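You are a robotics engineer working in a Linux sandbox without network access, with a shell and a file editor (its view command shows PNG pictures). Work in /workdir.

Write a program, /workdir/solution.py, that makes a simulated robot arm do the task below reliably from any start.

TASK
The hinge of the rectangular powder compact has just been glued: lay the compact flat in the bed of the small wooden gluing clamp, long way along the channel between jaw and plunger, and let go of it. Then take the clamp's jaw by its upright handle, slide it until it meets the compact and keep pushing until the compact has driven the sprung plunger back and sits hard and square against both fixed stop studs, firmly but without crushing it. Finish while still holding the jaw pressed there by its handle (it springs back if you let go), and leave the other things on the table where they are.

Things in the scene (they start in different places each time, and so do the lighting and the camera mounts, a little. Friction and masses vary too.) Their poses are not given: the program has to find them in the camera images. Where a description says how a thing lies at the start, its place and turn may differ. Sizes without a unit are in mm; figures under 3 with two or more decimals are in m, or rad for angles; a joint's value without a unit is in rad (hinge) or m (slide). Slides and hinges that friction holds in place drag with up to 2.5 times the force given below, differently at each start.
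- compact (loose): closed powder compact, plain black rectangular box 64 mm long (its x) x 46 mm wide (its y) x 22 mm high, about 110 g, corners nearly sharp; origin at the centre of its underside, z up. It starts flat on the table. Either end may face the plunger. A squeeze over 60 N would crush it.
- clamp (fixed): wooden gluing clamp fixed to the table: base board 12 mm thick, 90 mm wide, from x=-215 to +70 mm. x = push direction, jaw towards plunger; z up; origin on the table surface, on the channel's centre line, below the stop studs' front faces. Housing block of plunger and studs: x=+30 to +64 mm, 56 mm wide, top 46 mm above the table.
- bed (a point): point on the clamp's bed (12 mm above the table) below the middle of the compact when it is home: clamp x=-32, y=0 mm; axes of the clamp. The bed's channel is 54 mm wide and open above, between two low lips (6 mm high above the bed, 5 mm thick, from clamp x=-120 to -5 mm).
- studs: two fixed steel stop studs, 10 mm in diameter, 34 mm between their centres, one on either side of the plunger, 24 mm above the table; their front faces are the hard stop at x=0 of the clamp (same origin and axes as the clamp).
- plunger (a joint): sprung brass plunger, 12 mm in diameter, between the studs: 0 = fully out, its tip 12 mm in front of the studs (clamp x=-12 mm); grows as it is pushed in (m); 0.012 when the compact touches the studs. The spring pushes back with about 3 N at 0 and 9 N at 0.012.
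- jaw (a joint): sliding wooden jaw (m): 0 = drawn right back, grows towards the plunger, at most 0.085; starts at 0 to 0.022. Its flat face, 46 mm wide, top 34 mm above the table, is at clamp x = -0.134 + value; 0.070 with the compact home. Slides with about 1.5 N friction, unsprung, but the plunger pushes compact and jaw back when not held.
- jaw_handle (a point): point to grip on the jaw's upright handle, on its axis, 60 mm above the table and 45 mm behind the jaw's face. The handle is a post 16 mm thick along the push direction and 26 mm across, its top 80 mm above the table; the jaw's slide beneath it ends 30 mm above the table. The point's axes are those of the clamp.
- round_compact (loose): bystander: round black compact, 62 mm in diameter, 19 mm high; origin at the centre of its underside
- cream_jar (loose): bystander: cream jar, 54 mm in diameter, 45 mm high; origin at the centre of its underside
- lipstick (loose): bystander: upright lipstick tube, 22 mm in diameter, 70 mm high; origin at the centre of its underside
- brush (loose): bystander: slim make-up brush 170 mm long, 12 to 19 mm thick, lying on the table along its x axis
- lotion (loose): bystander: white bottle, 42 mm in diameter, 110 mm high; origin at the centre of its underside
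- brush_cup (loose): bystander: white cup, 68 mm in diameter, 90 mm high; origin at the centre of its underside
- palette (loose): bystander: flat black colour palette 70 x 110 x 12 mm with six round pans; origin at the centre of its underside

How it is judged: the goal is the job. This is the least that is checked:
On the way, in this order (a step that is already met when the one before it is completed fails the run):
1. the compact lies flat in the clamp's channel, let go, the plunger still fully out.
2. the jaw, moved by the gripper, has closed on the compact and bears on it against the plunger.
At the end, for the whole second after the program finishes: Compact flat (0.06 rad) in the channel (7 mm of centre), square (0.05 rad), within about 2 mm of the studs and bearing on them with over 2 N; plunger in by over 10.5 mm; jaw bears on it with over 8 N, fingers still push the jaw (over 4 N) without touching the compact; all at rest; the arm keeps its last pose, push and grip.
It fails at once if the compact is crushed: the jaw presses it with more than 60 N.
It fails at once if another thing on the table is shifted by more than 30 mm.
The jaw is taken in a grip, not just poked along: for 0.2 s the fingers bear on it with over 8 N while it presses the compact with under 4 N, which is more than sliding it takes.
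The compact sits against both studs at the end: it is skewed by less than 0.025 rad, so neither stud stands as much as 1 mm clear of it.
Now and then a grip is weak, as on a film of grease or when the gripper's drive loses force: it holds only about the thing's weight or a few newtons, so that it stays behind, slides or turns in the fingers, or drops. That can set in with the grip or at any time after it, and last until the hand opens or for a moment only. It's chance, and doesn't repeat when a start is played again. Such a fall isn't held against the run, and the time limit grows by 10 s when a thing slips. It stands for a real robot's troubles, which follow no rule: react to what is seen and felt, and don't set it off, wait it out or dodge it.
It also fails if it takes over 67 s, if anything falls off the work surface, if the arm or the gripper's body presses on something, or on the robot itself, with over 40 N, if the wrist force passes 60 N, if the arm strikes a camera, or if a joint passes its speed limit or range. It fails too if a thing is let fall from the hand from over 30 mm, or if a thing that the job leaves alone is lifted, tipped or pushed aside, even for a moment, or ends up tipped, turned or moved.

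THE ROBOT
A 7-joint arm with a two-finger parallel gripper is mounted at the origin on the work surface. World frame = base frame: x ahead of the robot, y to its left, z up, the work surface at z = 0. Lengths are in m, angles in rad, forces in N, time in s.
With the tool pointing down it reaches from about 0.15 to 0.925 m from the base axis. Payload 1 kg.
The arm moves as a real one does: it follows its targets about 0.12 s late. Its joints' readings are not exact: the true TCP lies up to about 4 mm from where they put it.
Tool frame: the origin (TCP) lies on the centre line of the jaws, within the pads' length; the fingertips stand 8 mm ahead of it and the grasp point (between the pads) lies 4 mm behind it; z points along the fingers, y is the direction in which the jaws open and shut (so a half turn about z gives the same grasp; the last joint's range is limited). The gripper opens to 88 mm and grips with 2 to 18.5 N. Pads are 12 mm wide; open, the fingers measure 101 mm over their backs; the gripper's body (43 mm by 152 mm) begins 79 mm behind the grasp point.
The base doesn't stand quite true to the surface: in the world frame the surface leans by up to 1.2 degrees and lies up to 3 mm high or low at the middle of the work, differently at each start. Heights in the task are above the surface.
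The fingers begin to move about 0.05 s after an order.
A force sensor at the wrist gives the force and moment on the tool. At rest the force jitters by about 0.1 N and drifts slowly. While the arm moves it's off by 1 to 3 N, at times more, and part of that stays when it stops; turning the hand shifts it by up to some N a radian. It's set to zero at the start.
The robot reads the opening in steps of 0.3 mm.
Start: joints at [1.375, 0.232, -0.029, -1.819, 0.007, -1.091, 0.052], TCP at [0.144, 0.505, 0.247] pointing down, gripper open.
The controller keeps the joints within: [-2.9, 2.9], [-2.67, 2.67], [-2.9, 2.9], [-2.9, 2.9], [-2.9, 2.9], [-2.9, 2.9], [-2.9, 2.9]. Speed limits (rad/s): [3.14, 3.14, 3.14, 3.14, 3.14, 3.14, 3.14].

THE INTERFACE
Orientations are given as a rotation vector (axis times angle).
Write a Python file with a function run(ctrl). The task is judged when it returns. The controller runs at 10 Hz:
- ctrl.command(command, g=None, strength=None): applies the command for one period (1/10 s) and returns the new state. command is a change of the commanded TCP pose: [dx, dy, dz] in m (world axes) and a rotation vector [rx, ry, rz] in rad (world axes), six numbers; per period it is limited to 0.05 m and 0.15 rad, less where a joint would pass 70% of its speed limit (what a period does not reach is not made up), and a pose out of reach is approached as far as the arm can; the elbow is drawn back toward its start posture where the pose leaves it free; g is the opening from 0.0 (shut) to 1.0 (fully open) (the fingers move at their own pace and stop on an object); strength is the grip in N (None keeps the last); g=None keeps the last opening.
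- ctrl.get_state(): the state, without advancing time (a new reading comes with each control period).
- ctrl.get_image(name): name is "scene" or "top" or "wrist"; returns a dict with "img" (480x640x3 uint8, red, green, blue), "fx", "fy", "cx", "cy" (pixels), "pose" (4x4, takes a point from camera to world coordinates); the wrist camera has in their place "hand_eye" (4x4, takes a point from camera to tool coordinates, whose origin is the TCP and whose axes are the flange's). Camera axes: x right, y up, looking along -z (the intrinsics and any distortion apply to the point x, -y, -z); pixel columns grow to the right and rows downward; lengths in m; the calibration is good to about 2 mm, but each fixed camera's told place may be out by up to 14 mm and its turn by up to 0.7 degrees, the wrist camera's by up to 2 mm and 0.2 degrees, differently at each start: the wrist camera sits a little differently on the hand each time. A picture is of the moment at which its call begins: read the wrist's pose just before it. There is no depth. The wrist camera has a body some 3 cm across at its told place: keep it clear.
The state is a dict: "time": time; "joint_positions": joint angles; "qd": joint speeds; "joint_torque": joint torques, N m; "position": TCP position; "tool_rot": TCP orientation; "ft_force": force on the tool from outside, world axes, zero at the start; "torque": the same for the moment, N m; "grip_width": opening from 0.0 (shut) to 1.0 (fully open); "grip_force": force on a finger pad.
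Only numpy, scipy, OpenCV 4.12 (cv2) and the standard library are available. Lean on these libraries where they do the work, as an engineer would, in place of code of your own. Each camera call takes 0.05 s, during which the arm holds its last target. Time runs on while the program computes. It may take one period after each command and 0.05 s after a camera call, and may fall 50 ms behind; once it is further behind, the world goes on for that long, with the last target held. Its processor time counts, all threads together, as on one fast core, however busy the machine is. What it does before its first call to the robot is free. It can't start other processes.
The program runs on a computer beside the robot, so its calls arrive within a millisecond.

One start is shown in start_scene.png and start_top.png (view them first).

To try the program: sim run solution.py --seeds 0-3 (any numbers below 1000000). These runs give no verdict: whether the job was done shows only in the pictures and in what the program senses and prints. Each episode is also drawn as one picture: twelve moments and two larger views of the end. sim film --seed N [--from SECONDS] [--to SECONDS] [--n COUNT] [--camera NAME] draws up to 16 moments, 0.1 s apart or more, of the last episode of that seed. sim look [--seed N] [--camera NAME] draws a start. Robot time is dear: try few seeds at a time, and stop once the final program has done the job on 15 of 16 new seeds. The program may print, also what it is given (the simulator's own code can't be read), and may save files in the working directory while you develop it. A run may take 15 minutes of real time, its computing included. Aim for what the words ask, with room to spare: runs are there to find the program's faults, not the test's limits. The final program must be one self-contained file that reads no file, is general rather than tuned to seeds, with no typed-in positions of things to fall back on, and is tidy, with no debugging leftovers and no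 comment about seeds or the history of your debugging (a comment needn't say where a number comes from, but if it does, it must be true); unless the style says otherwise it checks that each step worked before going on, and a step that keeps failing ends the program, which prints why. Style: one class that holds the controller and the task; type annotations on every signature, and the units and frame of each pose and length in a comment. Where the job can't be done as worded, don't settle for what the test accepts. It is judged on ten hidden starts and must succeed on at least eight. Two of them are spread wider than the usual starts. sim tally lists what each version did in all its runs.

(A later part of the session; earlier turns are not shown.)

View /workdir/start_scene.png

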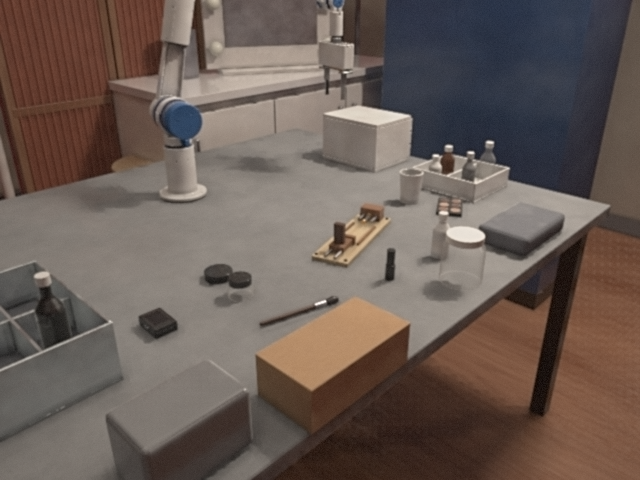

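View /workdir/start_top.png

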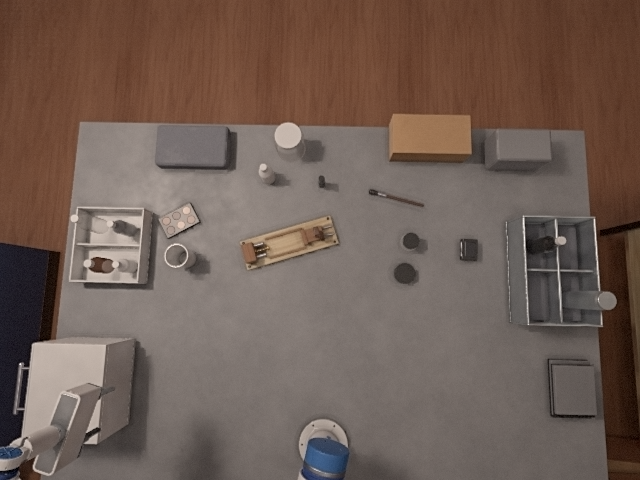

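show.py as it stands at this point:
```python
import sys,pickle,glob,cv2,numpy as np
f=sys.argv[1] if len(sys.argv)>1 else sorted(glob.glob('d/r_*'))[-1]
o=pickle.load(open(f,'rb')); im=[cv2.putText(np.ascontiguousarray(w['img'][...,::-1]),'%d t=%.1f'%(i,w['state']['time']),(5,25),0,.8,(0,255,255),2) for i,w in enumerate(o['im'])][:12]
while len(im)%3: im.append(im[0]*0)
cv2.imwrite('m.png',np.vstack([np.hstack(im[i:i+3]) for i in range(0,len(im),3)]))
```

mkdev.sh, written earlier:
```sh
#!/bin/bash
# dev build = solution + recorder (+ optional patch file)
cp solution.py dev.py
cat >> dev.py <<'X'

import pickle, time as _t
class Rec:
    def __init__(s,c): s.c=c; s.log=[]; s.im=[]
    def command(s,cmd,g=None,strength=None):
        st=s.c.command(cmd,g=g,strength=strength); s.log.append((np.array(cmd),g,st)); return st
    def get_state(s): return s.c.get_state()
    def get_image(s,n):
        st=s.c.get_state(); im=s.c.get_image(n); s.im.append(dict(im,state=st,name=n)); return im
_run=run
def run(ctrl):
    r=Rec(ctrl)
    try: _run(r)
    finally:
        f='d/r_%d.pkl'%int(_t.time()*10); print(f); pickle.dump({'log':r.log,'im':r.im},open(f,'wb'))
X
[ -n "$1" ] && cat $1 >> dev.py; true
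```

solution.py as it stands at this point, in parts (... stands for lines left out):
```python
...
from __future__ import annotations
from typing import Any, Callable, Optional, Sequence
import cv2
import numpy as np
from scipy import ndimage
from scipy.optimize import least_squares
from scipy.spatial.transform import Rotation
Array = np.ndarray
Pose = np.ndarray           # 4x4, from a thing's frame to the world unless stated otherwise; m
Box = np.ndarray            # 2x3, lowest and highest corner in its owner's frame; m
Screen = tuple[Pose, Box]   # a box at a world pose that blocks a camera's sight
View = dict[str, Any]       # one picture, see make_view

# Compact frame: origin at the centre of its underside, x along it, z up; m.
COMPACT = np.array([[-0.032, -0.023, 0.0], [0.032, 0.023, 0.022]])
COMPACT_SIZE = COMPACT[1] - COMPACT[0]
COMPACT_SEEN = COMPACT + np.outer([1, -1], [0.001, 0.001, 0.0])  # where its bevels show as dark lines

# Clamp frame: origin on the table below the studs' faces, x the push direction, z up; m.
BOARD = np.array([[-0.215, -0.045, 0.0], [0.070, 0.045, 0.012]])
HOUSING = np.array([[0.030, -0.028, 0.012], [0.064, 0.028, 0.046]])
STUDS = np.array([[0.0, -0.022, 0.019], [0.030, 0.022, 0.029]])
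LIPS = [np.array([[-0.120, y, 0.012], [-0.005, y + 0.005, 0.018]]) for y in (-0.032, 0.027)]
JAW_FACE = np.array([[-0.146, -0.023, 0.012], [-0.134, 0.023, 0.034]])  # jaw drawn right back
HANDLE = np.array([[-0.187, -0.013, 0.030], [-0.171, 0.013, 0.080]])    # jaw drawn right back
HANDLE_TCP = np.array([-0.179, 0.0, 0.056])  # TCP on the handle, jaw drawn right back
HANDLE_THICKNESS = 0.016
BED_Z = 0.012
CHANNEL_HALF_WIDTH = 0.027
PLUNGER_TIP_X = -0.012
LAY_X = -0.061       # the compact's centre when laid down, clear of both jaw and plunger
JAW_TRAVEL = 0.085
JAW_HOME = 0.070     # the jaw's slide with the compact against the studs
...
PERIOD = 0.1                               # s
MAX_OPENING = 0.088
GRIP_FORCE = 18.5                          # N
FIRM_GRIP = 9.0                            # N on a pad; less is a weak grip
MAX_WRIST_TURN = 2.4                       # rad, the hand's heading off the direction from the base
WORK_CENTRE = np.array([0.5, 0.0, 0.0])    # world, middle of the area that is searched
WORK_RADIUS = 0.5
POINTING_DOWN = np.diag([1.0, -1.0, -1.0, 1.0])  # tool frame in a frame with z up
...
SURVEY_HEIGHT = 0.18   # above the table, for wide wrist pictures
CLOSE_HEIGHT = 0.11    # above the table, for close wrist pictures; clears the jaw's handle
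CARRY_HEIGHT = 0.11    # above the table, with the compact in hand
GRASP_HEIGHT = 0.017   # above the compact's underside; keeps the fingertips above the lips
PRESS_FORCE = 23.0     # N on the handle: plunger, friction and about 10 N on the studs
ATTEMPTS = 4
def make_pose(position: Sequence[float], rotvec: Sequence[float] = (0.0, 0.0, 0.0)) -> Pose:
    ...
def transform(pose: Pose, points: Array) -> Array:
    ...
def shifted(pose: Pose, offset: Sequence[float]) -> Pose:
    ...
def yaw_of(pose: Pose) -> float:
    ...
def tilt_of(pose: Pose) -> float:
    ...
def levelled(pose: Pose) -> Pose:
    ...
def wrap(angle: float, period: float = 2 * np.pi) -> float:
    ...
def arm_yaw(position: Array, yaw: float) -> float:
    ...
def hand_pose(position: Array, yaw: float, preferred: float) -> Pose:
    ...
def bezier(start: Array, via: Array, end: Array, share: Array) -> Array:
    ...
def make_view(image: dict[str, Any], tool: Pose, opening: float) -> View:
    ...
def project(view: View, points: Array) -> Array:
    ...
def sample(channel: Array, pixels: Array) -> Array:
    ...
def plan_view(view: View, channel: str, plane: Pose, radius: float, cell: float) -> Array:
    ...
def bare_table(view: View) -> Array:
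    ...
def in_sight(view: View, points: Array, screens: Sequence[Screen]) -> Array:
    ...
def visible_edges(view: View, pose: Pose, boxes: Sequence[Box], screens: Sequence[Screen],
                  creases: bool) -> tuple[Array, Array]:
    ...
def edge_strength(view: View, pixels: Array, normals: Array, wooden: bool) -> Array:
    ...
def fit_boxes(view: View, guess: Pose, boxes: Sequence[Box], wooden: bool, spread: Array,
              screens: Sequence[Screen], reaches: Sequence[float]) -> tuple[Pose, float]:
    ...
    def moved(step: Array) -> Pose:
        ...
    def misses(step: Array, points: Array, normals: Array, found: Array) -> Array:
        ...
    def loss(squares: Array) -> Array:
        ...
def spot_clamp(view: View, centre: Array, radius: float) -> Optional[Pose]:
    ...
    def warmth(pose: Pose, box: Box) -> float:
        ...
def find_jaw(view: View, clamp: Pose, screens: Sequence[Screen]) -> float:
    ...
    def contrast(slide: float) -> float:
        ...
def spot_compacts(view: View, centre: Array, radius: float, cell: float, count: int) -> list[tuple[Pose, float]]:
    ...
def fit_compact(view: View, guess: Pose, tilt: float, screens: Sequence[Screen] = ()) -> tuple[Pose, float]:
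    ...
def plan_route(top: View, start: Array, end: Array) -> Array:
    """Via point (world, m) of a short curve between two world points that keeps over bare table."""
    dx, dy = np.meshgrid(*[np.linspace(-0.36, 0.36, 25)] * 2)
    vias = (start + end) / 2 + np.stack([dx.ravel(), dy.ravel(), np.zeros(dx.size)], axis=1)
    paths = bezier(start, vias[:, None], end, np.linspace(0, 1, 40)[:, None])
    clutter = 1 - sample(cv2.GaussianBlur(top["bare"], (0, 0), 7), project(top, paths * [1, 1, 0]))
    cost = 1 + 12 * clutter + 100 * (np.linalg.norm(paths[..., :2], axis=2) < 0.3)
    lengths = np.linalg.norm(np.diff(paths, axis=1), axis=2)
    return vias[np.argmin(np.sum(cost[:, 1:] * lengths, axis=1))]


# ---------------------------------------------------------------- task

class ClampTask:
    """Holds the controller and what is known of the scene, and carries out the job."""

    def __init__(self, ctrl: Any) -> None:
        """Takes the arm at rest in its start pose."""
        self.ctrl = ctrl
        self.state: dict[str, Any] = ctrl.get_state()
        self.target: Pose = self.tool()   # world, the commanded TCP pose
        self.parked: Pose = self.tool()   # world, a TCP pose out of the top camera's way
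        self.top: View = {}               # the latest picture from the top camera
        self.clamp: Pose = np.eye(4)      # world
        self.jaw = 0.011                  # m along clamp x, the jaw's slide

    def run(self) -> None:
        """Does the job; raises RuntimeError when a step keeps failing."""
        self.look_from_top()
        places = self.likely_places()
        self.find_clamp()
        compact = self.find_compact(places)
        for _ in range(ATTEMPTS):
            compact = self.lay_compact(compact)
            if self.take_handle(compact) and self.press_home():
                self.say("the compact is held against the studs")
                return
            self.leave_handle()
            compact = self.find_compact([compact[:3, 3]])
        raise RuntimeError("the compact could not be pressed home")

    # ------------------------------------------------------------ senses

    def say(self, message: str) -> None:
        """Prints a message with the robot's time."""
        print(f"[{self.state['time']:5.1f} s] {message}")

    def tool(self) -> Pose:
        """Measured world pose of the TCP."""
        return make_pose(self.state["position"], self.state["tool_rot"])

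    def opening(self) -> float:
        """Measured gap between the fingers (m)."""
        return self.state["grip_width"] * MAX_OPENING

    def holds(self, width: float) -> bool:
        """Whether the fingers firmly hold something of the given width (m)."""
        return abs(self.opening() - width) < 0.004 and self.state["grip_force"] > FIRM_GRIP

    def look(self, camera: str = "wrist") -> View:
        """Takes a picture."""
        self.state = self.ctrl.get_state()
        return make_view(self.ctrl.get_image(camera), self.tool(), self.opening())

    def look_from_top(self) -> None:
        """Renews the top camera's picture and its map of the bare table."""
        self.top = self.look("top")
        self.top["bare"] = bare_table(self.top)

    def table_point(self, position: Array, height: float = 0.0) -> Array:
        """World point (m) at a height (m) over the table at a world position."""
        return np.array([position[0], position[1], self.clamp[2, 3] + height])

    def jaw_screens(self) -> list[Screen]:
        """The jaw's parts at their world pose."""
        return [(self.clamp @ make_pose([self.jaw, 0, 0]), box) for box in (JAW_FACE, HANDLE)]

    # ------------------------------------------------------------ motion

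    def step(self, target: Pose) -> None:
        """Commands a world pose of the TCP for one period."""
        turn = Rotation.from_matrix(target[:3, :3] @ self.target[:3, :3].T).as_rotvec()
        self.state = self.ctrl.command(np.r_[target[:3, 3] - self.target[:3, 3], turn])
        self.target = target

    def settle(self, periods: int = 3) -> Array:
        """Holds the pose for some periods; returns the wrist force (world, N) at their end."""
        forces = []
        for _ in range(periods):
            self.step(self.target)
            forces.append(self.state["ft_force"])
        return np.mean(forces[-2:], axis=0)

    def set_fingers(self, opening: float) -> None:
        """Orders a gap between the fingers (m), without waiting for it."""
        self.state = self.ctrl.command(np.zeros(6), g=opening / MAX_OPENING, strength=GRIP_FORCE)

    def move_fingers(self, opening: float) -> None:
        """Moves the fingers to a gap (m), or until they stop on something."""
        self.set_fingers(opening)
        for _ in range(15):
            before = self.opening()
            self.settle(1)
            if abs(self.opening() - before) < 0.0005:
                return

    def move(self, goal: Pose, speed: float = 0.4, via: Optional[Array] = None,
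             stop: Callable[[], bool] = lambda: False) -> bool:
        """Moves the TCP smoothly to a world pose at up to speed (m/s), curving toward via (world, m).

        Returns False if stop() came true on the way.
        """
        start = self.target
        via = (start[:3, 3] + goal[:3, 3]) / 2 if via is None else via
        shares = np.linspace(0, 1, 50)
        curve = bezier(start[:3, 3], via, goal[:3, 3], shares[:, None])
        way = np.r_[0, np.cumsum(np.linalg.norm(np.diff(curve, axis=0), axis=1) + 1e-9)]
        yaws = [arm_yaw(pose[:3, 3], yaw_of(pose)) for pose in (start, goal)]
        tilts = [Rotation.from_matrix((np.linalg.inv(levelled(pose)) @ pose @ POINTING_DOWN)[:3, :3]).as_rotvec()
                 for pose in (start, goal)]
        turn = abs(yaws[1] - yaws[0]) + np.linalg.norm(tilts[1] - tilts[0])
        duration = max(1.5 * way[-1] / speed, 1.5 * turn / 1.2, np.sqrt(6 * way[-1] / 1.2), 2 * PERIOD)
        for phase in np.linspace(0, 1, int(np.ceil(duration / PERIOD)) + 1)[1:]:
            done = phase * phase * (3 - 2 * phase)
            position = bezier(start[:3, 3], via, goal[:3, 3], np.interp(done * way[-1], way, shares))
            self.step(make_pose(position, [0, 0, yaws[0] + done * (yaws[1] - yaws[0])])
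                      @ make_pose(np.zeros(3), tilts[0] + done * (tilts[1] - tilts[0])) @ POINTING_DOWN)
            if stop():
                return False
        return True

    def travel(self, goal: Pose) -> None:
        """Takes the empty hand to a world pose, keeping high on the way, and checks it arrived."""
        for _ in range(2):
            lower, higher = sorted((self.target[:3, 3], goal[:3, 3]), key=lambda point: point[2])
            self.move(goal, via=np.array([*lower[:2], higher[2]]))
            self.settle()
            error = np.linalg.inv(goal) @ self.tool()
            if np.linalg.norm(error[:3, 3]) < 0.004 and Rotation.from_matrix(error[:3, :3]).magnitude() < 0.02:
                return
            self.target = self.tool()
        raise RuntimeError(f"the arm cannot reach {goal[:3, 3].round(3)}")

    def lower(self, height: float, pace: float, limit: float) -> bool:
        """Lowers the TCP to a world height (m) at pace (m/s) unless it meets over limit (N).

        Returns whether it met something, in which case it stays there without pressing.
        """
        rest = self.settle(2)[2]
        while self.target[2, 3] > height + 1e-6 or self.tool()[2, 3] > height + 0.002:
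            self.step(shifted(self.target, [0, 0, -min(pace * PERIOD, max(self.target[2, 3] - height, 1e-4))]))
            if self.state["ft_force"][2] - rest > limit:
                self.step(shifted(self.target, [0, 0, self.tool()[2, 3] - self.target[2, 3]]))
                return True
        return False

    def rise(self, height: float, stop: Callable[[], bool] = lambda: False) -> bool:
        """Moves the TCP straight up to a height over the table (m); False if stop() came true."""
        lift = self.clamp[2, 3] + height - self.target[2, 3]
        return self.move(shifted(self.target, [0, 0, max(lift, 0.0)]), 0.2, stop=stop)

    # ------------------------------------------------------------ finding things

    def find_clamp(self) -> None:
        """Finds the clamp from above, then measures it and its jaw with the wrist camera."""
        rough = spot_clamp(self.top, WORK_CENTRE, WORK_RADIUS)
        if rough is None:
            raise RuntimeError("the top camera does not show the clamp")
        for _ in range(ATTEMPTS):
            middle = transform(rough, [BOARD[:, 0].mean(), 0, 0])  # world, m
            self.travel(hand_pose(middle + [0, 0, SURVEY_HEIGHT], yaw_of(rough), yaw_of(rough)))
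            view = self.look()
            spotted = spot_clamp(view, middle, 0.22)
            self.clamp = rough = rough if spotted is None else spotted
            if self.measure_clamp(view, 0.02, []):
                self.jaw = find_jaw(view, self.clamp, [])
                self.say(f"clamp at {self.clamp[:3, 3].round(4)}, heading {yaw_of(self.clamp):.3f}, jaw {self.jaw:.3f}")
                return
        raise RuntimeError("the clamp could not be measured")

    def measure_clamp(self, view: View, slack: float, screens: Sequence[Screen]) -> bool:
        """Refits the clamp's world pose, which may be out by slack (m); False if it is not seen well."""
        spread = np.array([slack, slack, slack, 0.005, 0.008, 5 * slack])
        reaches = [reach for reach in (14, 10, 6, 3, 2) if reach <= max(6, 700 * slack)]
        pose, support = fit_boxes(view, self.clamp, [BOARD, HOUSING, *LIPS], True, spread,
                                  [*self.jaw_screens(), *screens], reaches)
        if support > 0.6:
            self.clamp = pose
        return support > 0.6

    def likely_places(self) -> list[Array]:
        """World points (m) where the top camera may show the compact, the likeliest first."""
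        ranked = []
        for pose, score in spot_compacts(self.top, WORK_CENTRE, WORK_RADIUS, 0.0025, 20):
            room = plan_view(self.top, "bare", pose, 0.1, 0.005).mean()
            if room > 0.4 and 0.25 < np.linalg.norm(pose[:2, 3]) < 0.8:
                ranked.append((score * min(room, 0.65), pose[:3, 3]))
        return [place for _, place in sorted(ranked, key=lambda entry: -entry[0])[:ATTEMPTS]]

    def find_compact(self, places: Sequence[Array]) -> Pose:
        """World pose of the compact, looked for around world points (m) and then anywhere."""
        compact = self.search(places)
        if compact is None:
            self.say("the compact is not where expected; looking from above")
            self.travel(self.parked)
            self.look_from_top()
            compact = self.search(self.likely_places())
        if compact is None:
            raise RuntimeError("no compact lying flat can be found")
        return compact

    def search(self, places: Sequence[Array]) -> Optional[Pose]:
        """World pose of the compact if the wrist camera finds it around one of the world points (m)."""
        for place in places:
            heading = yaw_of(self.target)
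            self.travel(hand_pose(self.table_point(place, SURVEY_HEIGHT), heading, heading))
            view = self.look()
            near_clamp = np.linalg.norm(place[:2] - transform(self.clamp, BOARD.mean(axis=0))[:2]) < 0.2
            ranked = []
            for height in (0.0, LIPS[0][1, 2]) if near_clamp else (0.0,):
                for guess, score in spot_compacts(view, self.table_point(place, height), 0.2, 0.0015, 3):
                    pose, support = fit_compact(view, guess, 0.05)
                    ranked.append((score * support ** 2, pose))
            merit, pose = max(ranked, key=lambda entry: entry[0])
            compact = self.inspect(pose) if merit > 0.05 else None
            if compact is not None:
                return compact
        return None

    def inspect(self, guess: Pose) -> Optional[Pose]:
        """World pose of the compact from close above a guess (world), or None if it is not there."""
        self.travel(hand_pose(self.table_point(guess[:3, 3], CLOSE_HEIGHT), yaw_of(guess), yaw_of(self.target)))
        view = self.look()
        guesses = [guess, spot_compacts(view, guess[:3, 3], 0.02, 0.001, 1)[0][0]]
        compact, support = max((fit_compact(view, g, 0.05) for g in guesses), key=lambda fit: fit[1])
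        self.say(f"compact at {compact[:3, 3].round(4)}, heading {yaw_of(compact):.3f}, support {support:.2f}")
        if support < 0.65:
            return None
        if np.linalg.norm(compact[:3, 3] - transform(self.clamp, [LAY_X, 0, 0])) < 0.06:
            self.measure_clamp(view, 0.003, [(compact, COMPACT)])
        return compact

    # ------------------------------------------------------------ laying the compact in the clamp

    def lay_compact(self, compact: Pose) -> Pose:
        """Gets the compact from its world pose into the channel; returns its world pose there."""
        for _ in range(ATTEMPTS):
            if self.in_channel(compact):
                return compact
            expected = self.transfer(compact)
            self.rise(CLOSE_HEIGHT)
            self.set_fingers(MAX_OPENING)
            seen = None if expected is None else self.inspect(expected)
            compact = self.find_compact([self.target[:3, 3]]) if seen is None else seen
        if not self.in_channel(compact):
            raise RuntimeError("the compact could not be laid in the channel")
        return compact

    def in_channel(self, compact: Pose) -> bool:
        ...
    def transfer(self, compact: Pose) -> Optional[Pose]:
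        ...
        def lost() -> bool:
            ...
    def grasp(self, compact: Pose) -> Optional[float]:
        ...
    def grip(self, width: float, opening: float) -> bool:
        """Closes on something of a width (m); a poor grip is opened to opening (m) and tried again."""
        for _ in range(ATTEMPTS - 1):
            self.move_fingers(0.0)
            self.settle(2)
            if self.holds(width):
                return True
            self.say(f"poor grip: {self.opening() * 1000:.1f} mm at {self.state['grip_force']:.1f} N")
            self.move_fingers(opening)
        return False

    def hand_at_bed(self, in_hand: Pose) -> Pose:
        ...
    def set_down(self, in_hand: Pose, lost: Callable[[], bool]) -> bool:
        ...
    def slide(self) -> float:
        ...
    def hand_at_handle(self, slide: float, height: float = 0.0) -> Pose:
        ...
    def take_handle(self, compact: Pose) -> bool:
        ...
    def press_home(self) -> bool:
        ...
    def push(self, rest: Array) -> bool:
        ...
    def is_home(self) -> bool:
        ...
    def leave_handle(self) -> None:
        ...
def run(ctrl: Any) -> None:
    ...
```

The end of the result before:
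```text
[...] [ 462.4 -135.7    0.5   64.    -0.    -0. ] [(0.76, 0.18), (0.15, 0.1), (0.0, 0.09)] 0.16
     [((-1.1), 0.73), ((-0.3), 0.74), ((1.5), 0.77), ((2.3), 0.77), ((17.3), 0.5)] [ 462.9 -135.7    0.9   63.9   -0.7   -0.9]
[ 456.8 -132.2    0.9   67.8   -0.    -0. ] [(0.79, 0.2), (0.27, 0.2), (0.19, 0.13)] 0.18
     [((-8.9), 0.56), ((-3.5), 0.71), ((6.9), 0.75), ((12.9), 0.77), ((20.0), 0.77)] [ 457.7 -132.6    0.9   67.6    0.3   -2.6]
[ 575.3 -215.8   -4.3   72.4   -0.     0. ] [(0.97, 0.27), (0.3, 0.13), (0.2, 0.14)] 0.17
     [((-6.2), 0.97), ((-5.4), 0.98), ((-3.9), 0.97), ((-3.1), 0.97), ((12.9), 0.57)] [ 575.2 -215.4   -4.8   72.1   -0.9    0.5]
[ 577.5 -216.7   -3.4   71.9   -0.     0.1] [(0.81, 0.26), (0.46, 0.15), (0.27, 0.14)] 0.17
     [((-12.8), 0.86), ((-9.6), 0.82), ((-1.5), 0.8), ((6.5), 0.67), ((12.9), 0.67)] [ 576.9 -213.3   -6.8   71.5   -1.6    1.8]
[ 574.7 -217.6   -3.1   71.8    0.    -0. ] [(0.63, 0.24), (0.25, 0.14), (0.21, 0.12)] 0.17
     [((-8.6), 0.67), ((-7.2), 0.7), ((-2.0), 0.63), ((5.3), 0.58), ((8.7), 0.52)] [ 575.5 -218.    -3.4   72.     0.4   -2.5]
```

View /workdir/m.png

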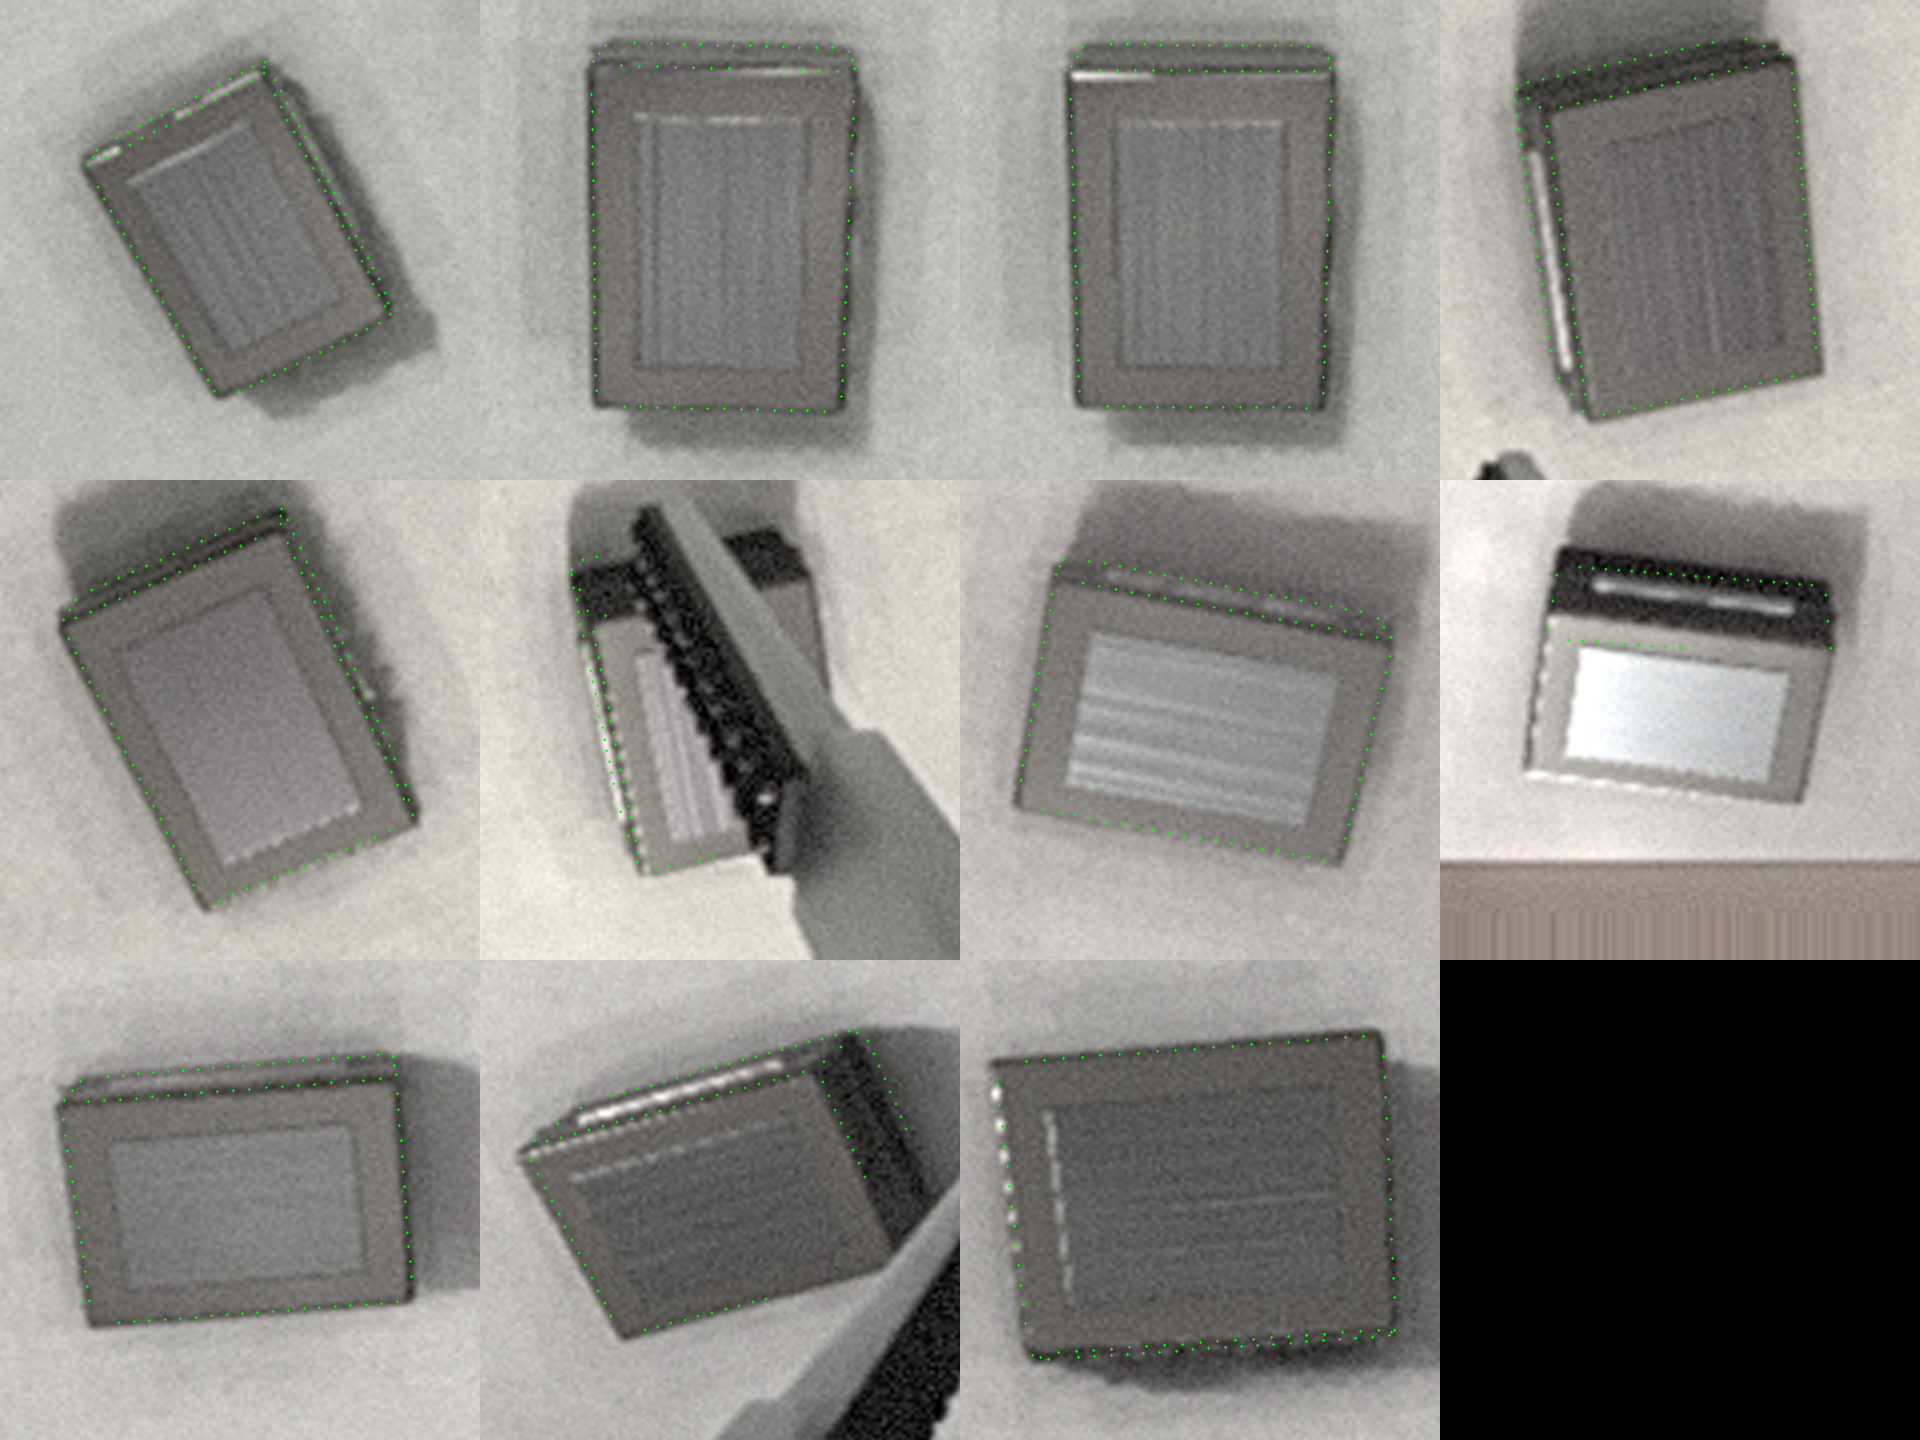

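```bash
cd /workdir; python3 - <<'E'
s=open('solution.py').read()
a=s.index('    def search('); b=s.index('    # ------------------------------------------------------------ laying')
s=s[:a]+'''    def search(self, places: Sequence[Array]) -> Optional[Pose]:
        """World pose of the compact if the wrist camera finds it around one of the world points (m)."""
        for place in places:
            heading = yaw_of(self.target)
            self.travel(hand_pose(self.table_point(place, SURVEY_HEIGHT), heading, heading))
            guess, support = self.best_compact(self.look(), place, 0.2, 0.0015)
            compact = self.inspect(guess) if support > 0.35 else None
            if compact is not None:
                return compact
        return None

    def inspect(self, guess: Pose) -> Optional[Pose]:
        """World pose of the compact from close above a guess (world), or None if it is not there."""
        self.travel(hand_pose(self.table_point(guess[:3, 3], CLOSE_HEIGHT), yaw_of(guess), yaw_of(self.target)))
        view = self.look()
        compact, support = self.best_compact(view, guess[:3, 3], 0.025, 0.001)
        self.say(f"compact at {compact[:3, 3].round(4)}, heading {yaw_of(compact):.3f}, support {support:.2f}")
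        if support < 0.5:
            return None
        if self.board_distance(compact[:3, 3]) == 0:
            self.measure_clamp(view, 0.003, [(compact, COMPACT)])
        return compact

    def best_compact(self, view: View, centre: Array, radius: float, cell: float) -> tuple[Pose, float]:
        """Best world pose of the compact, and its support, within radius (m) of a world point (m).

        It lies level on the table, or higher and perhaps aslant on the clamp. cell is the step (m).
        """
        fits = [(make_pose(centre), 0.0)]
        near_clamp = self.board_distance(centre) < radius + 0.025
        for height in (0.0, BED_Z, 2 * BED_Z) if near_clamp else (0.0,):
            for guess, _ in spot_compacts(view, self.table_point(centre, height), radius, cell, 3):
                distance = self.board_distance(guess[:3, 3])
                if distance < 0.025 if height else distance > 0:
                    fits.append(fit_compact(view, guess, 0.05 if distance < 0.025 else 0.003, self.jaw_screens()))
        return max(fits, key=lambda fit: fit[1])

    def board_distance(self, position: Array) -> float:
        """Level distance (m) from a world point (m) to the clamp's board."""
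        local = transform(np.linalg.inv(self.clamp), position)[:2]
        return float(np.linalg.norm(local - np.clip(local, BOARD[0, :2], BOARD[1, :2])))

'''+s[b:]
s=s.replace("""            self.move_fingers(opening)
        return False""","""            present = abs(self.opening() - width) < 0.004
            self.move_fingers(opening)
            if not present:
                break
        return False""")
s=s.replace("[0.001, 0.001, 0.0]","[0.0012, 0.0012, 0.0]")
open('solution.py','w').write(s)
E
./mkdev.sh; sim run dev.py --seeds 0; python3 show.py
```

View /workdir/m.png

```text
seed 0: ran (41.91 s, 0.81 s of it while the program computed)
  peaks (forces smoothed over 0.04 s; joint_speed as a share of its limit): {'wrist_N': 21.33, 'joint_speed': 0.35}
  printed:
    [  3.1 s] clamp at [0.6345 0.1059 0.0041], heading 1.174, jaw 0.016
    [  5.7 s] compact at [ 0.4498 -0.1134  0.0036], heading 1.650, support 0.97
    [  5.7 s] in the clamp's frame: [-0.2736  0.0856  0.0016], skew 0.476, tilt 0.009
    [ 12.2 s] in hand: [-0.0011 -0.0005 -0.0028] [-0.008 -0.006  0.   ], support 0.91
    [ 14.1 s] touched True at -0.2 mm
    [ 15.8 s] compact at [0.6116 0.0519 0.0289], heading 1.177, support 0.84
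    [ 15.8 s] in the clamp's frame: [-0.0579  0.0006  0.0259], skew 0.003, tilt 0.039
    [ 19.3 s] poor grip: 0.3 mm at 0.0 N
    [ 21.1 s] compact at [0.6131 0.0555 0.0278], heading 1.174, support 0.78
    [ 21.1 s] in the clamp's frame: [-0.0541  0.0006  0.0247], skew 0.000, tilt 0.027
    [ 24.6 s] poor grip: 0.3 mm at 3.7 N
    [ 26.4 s] compact at [0.6071 0.0502 0.0144], heading 1.173, support 0.94
    [ 26.4 s] in the clamp's frame: [-0.0612  0.0039  0.0109], skew -0.000, tilt 0.045
    [ 28.9 s] jaw 0.019
    [ 40.5 s] pushing with 20.9 N at slide 0.0703
    [ 40.5 s] off home by [0.0003 0.0019 0.0046], skew -0.002, support 0.90
    [ 40.6 s] the compact is held against the studs
    d/r_17992176056.pkl
seed 0 drawn, picture: /workdir/pics/film_7_0.png
1 run
```

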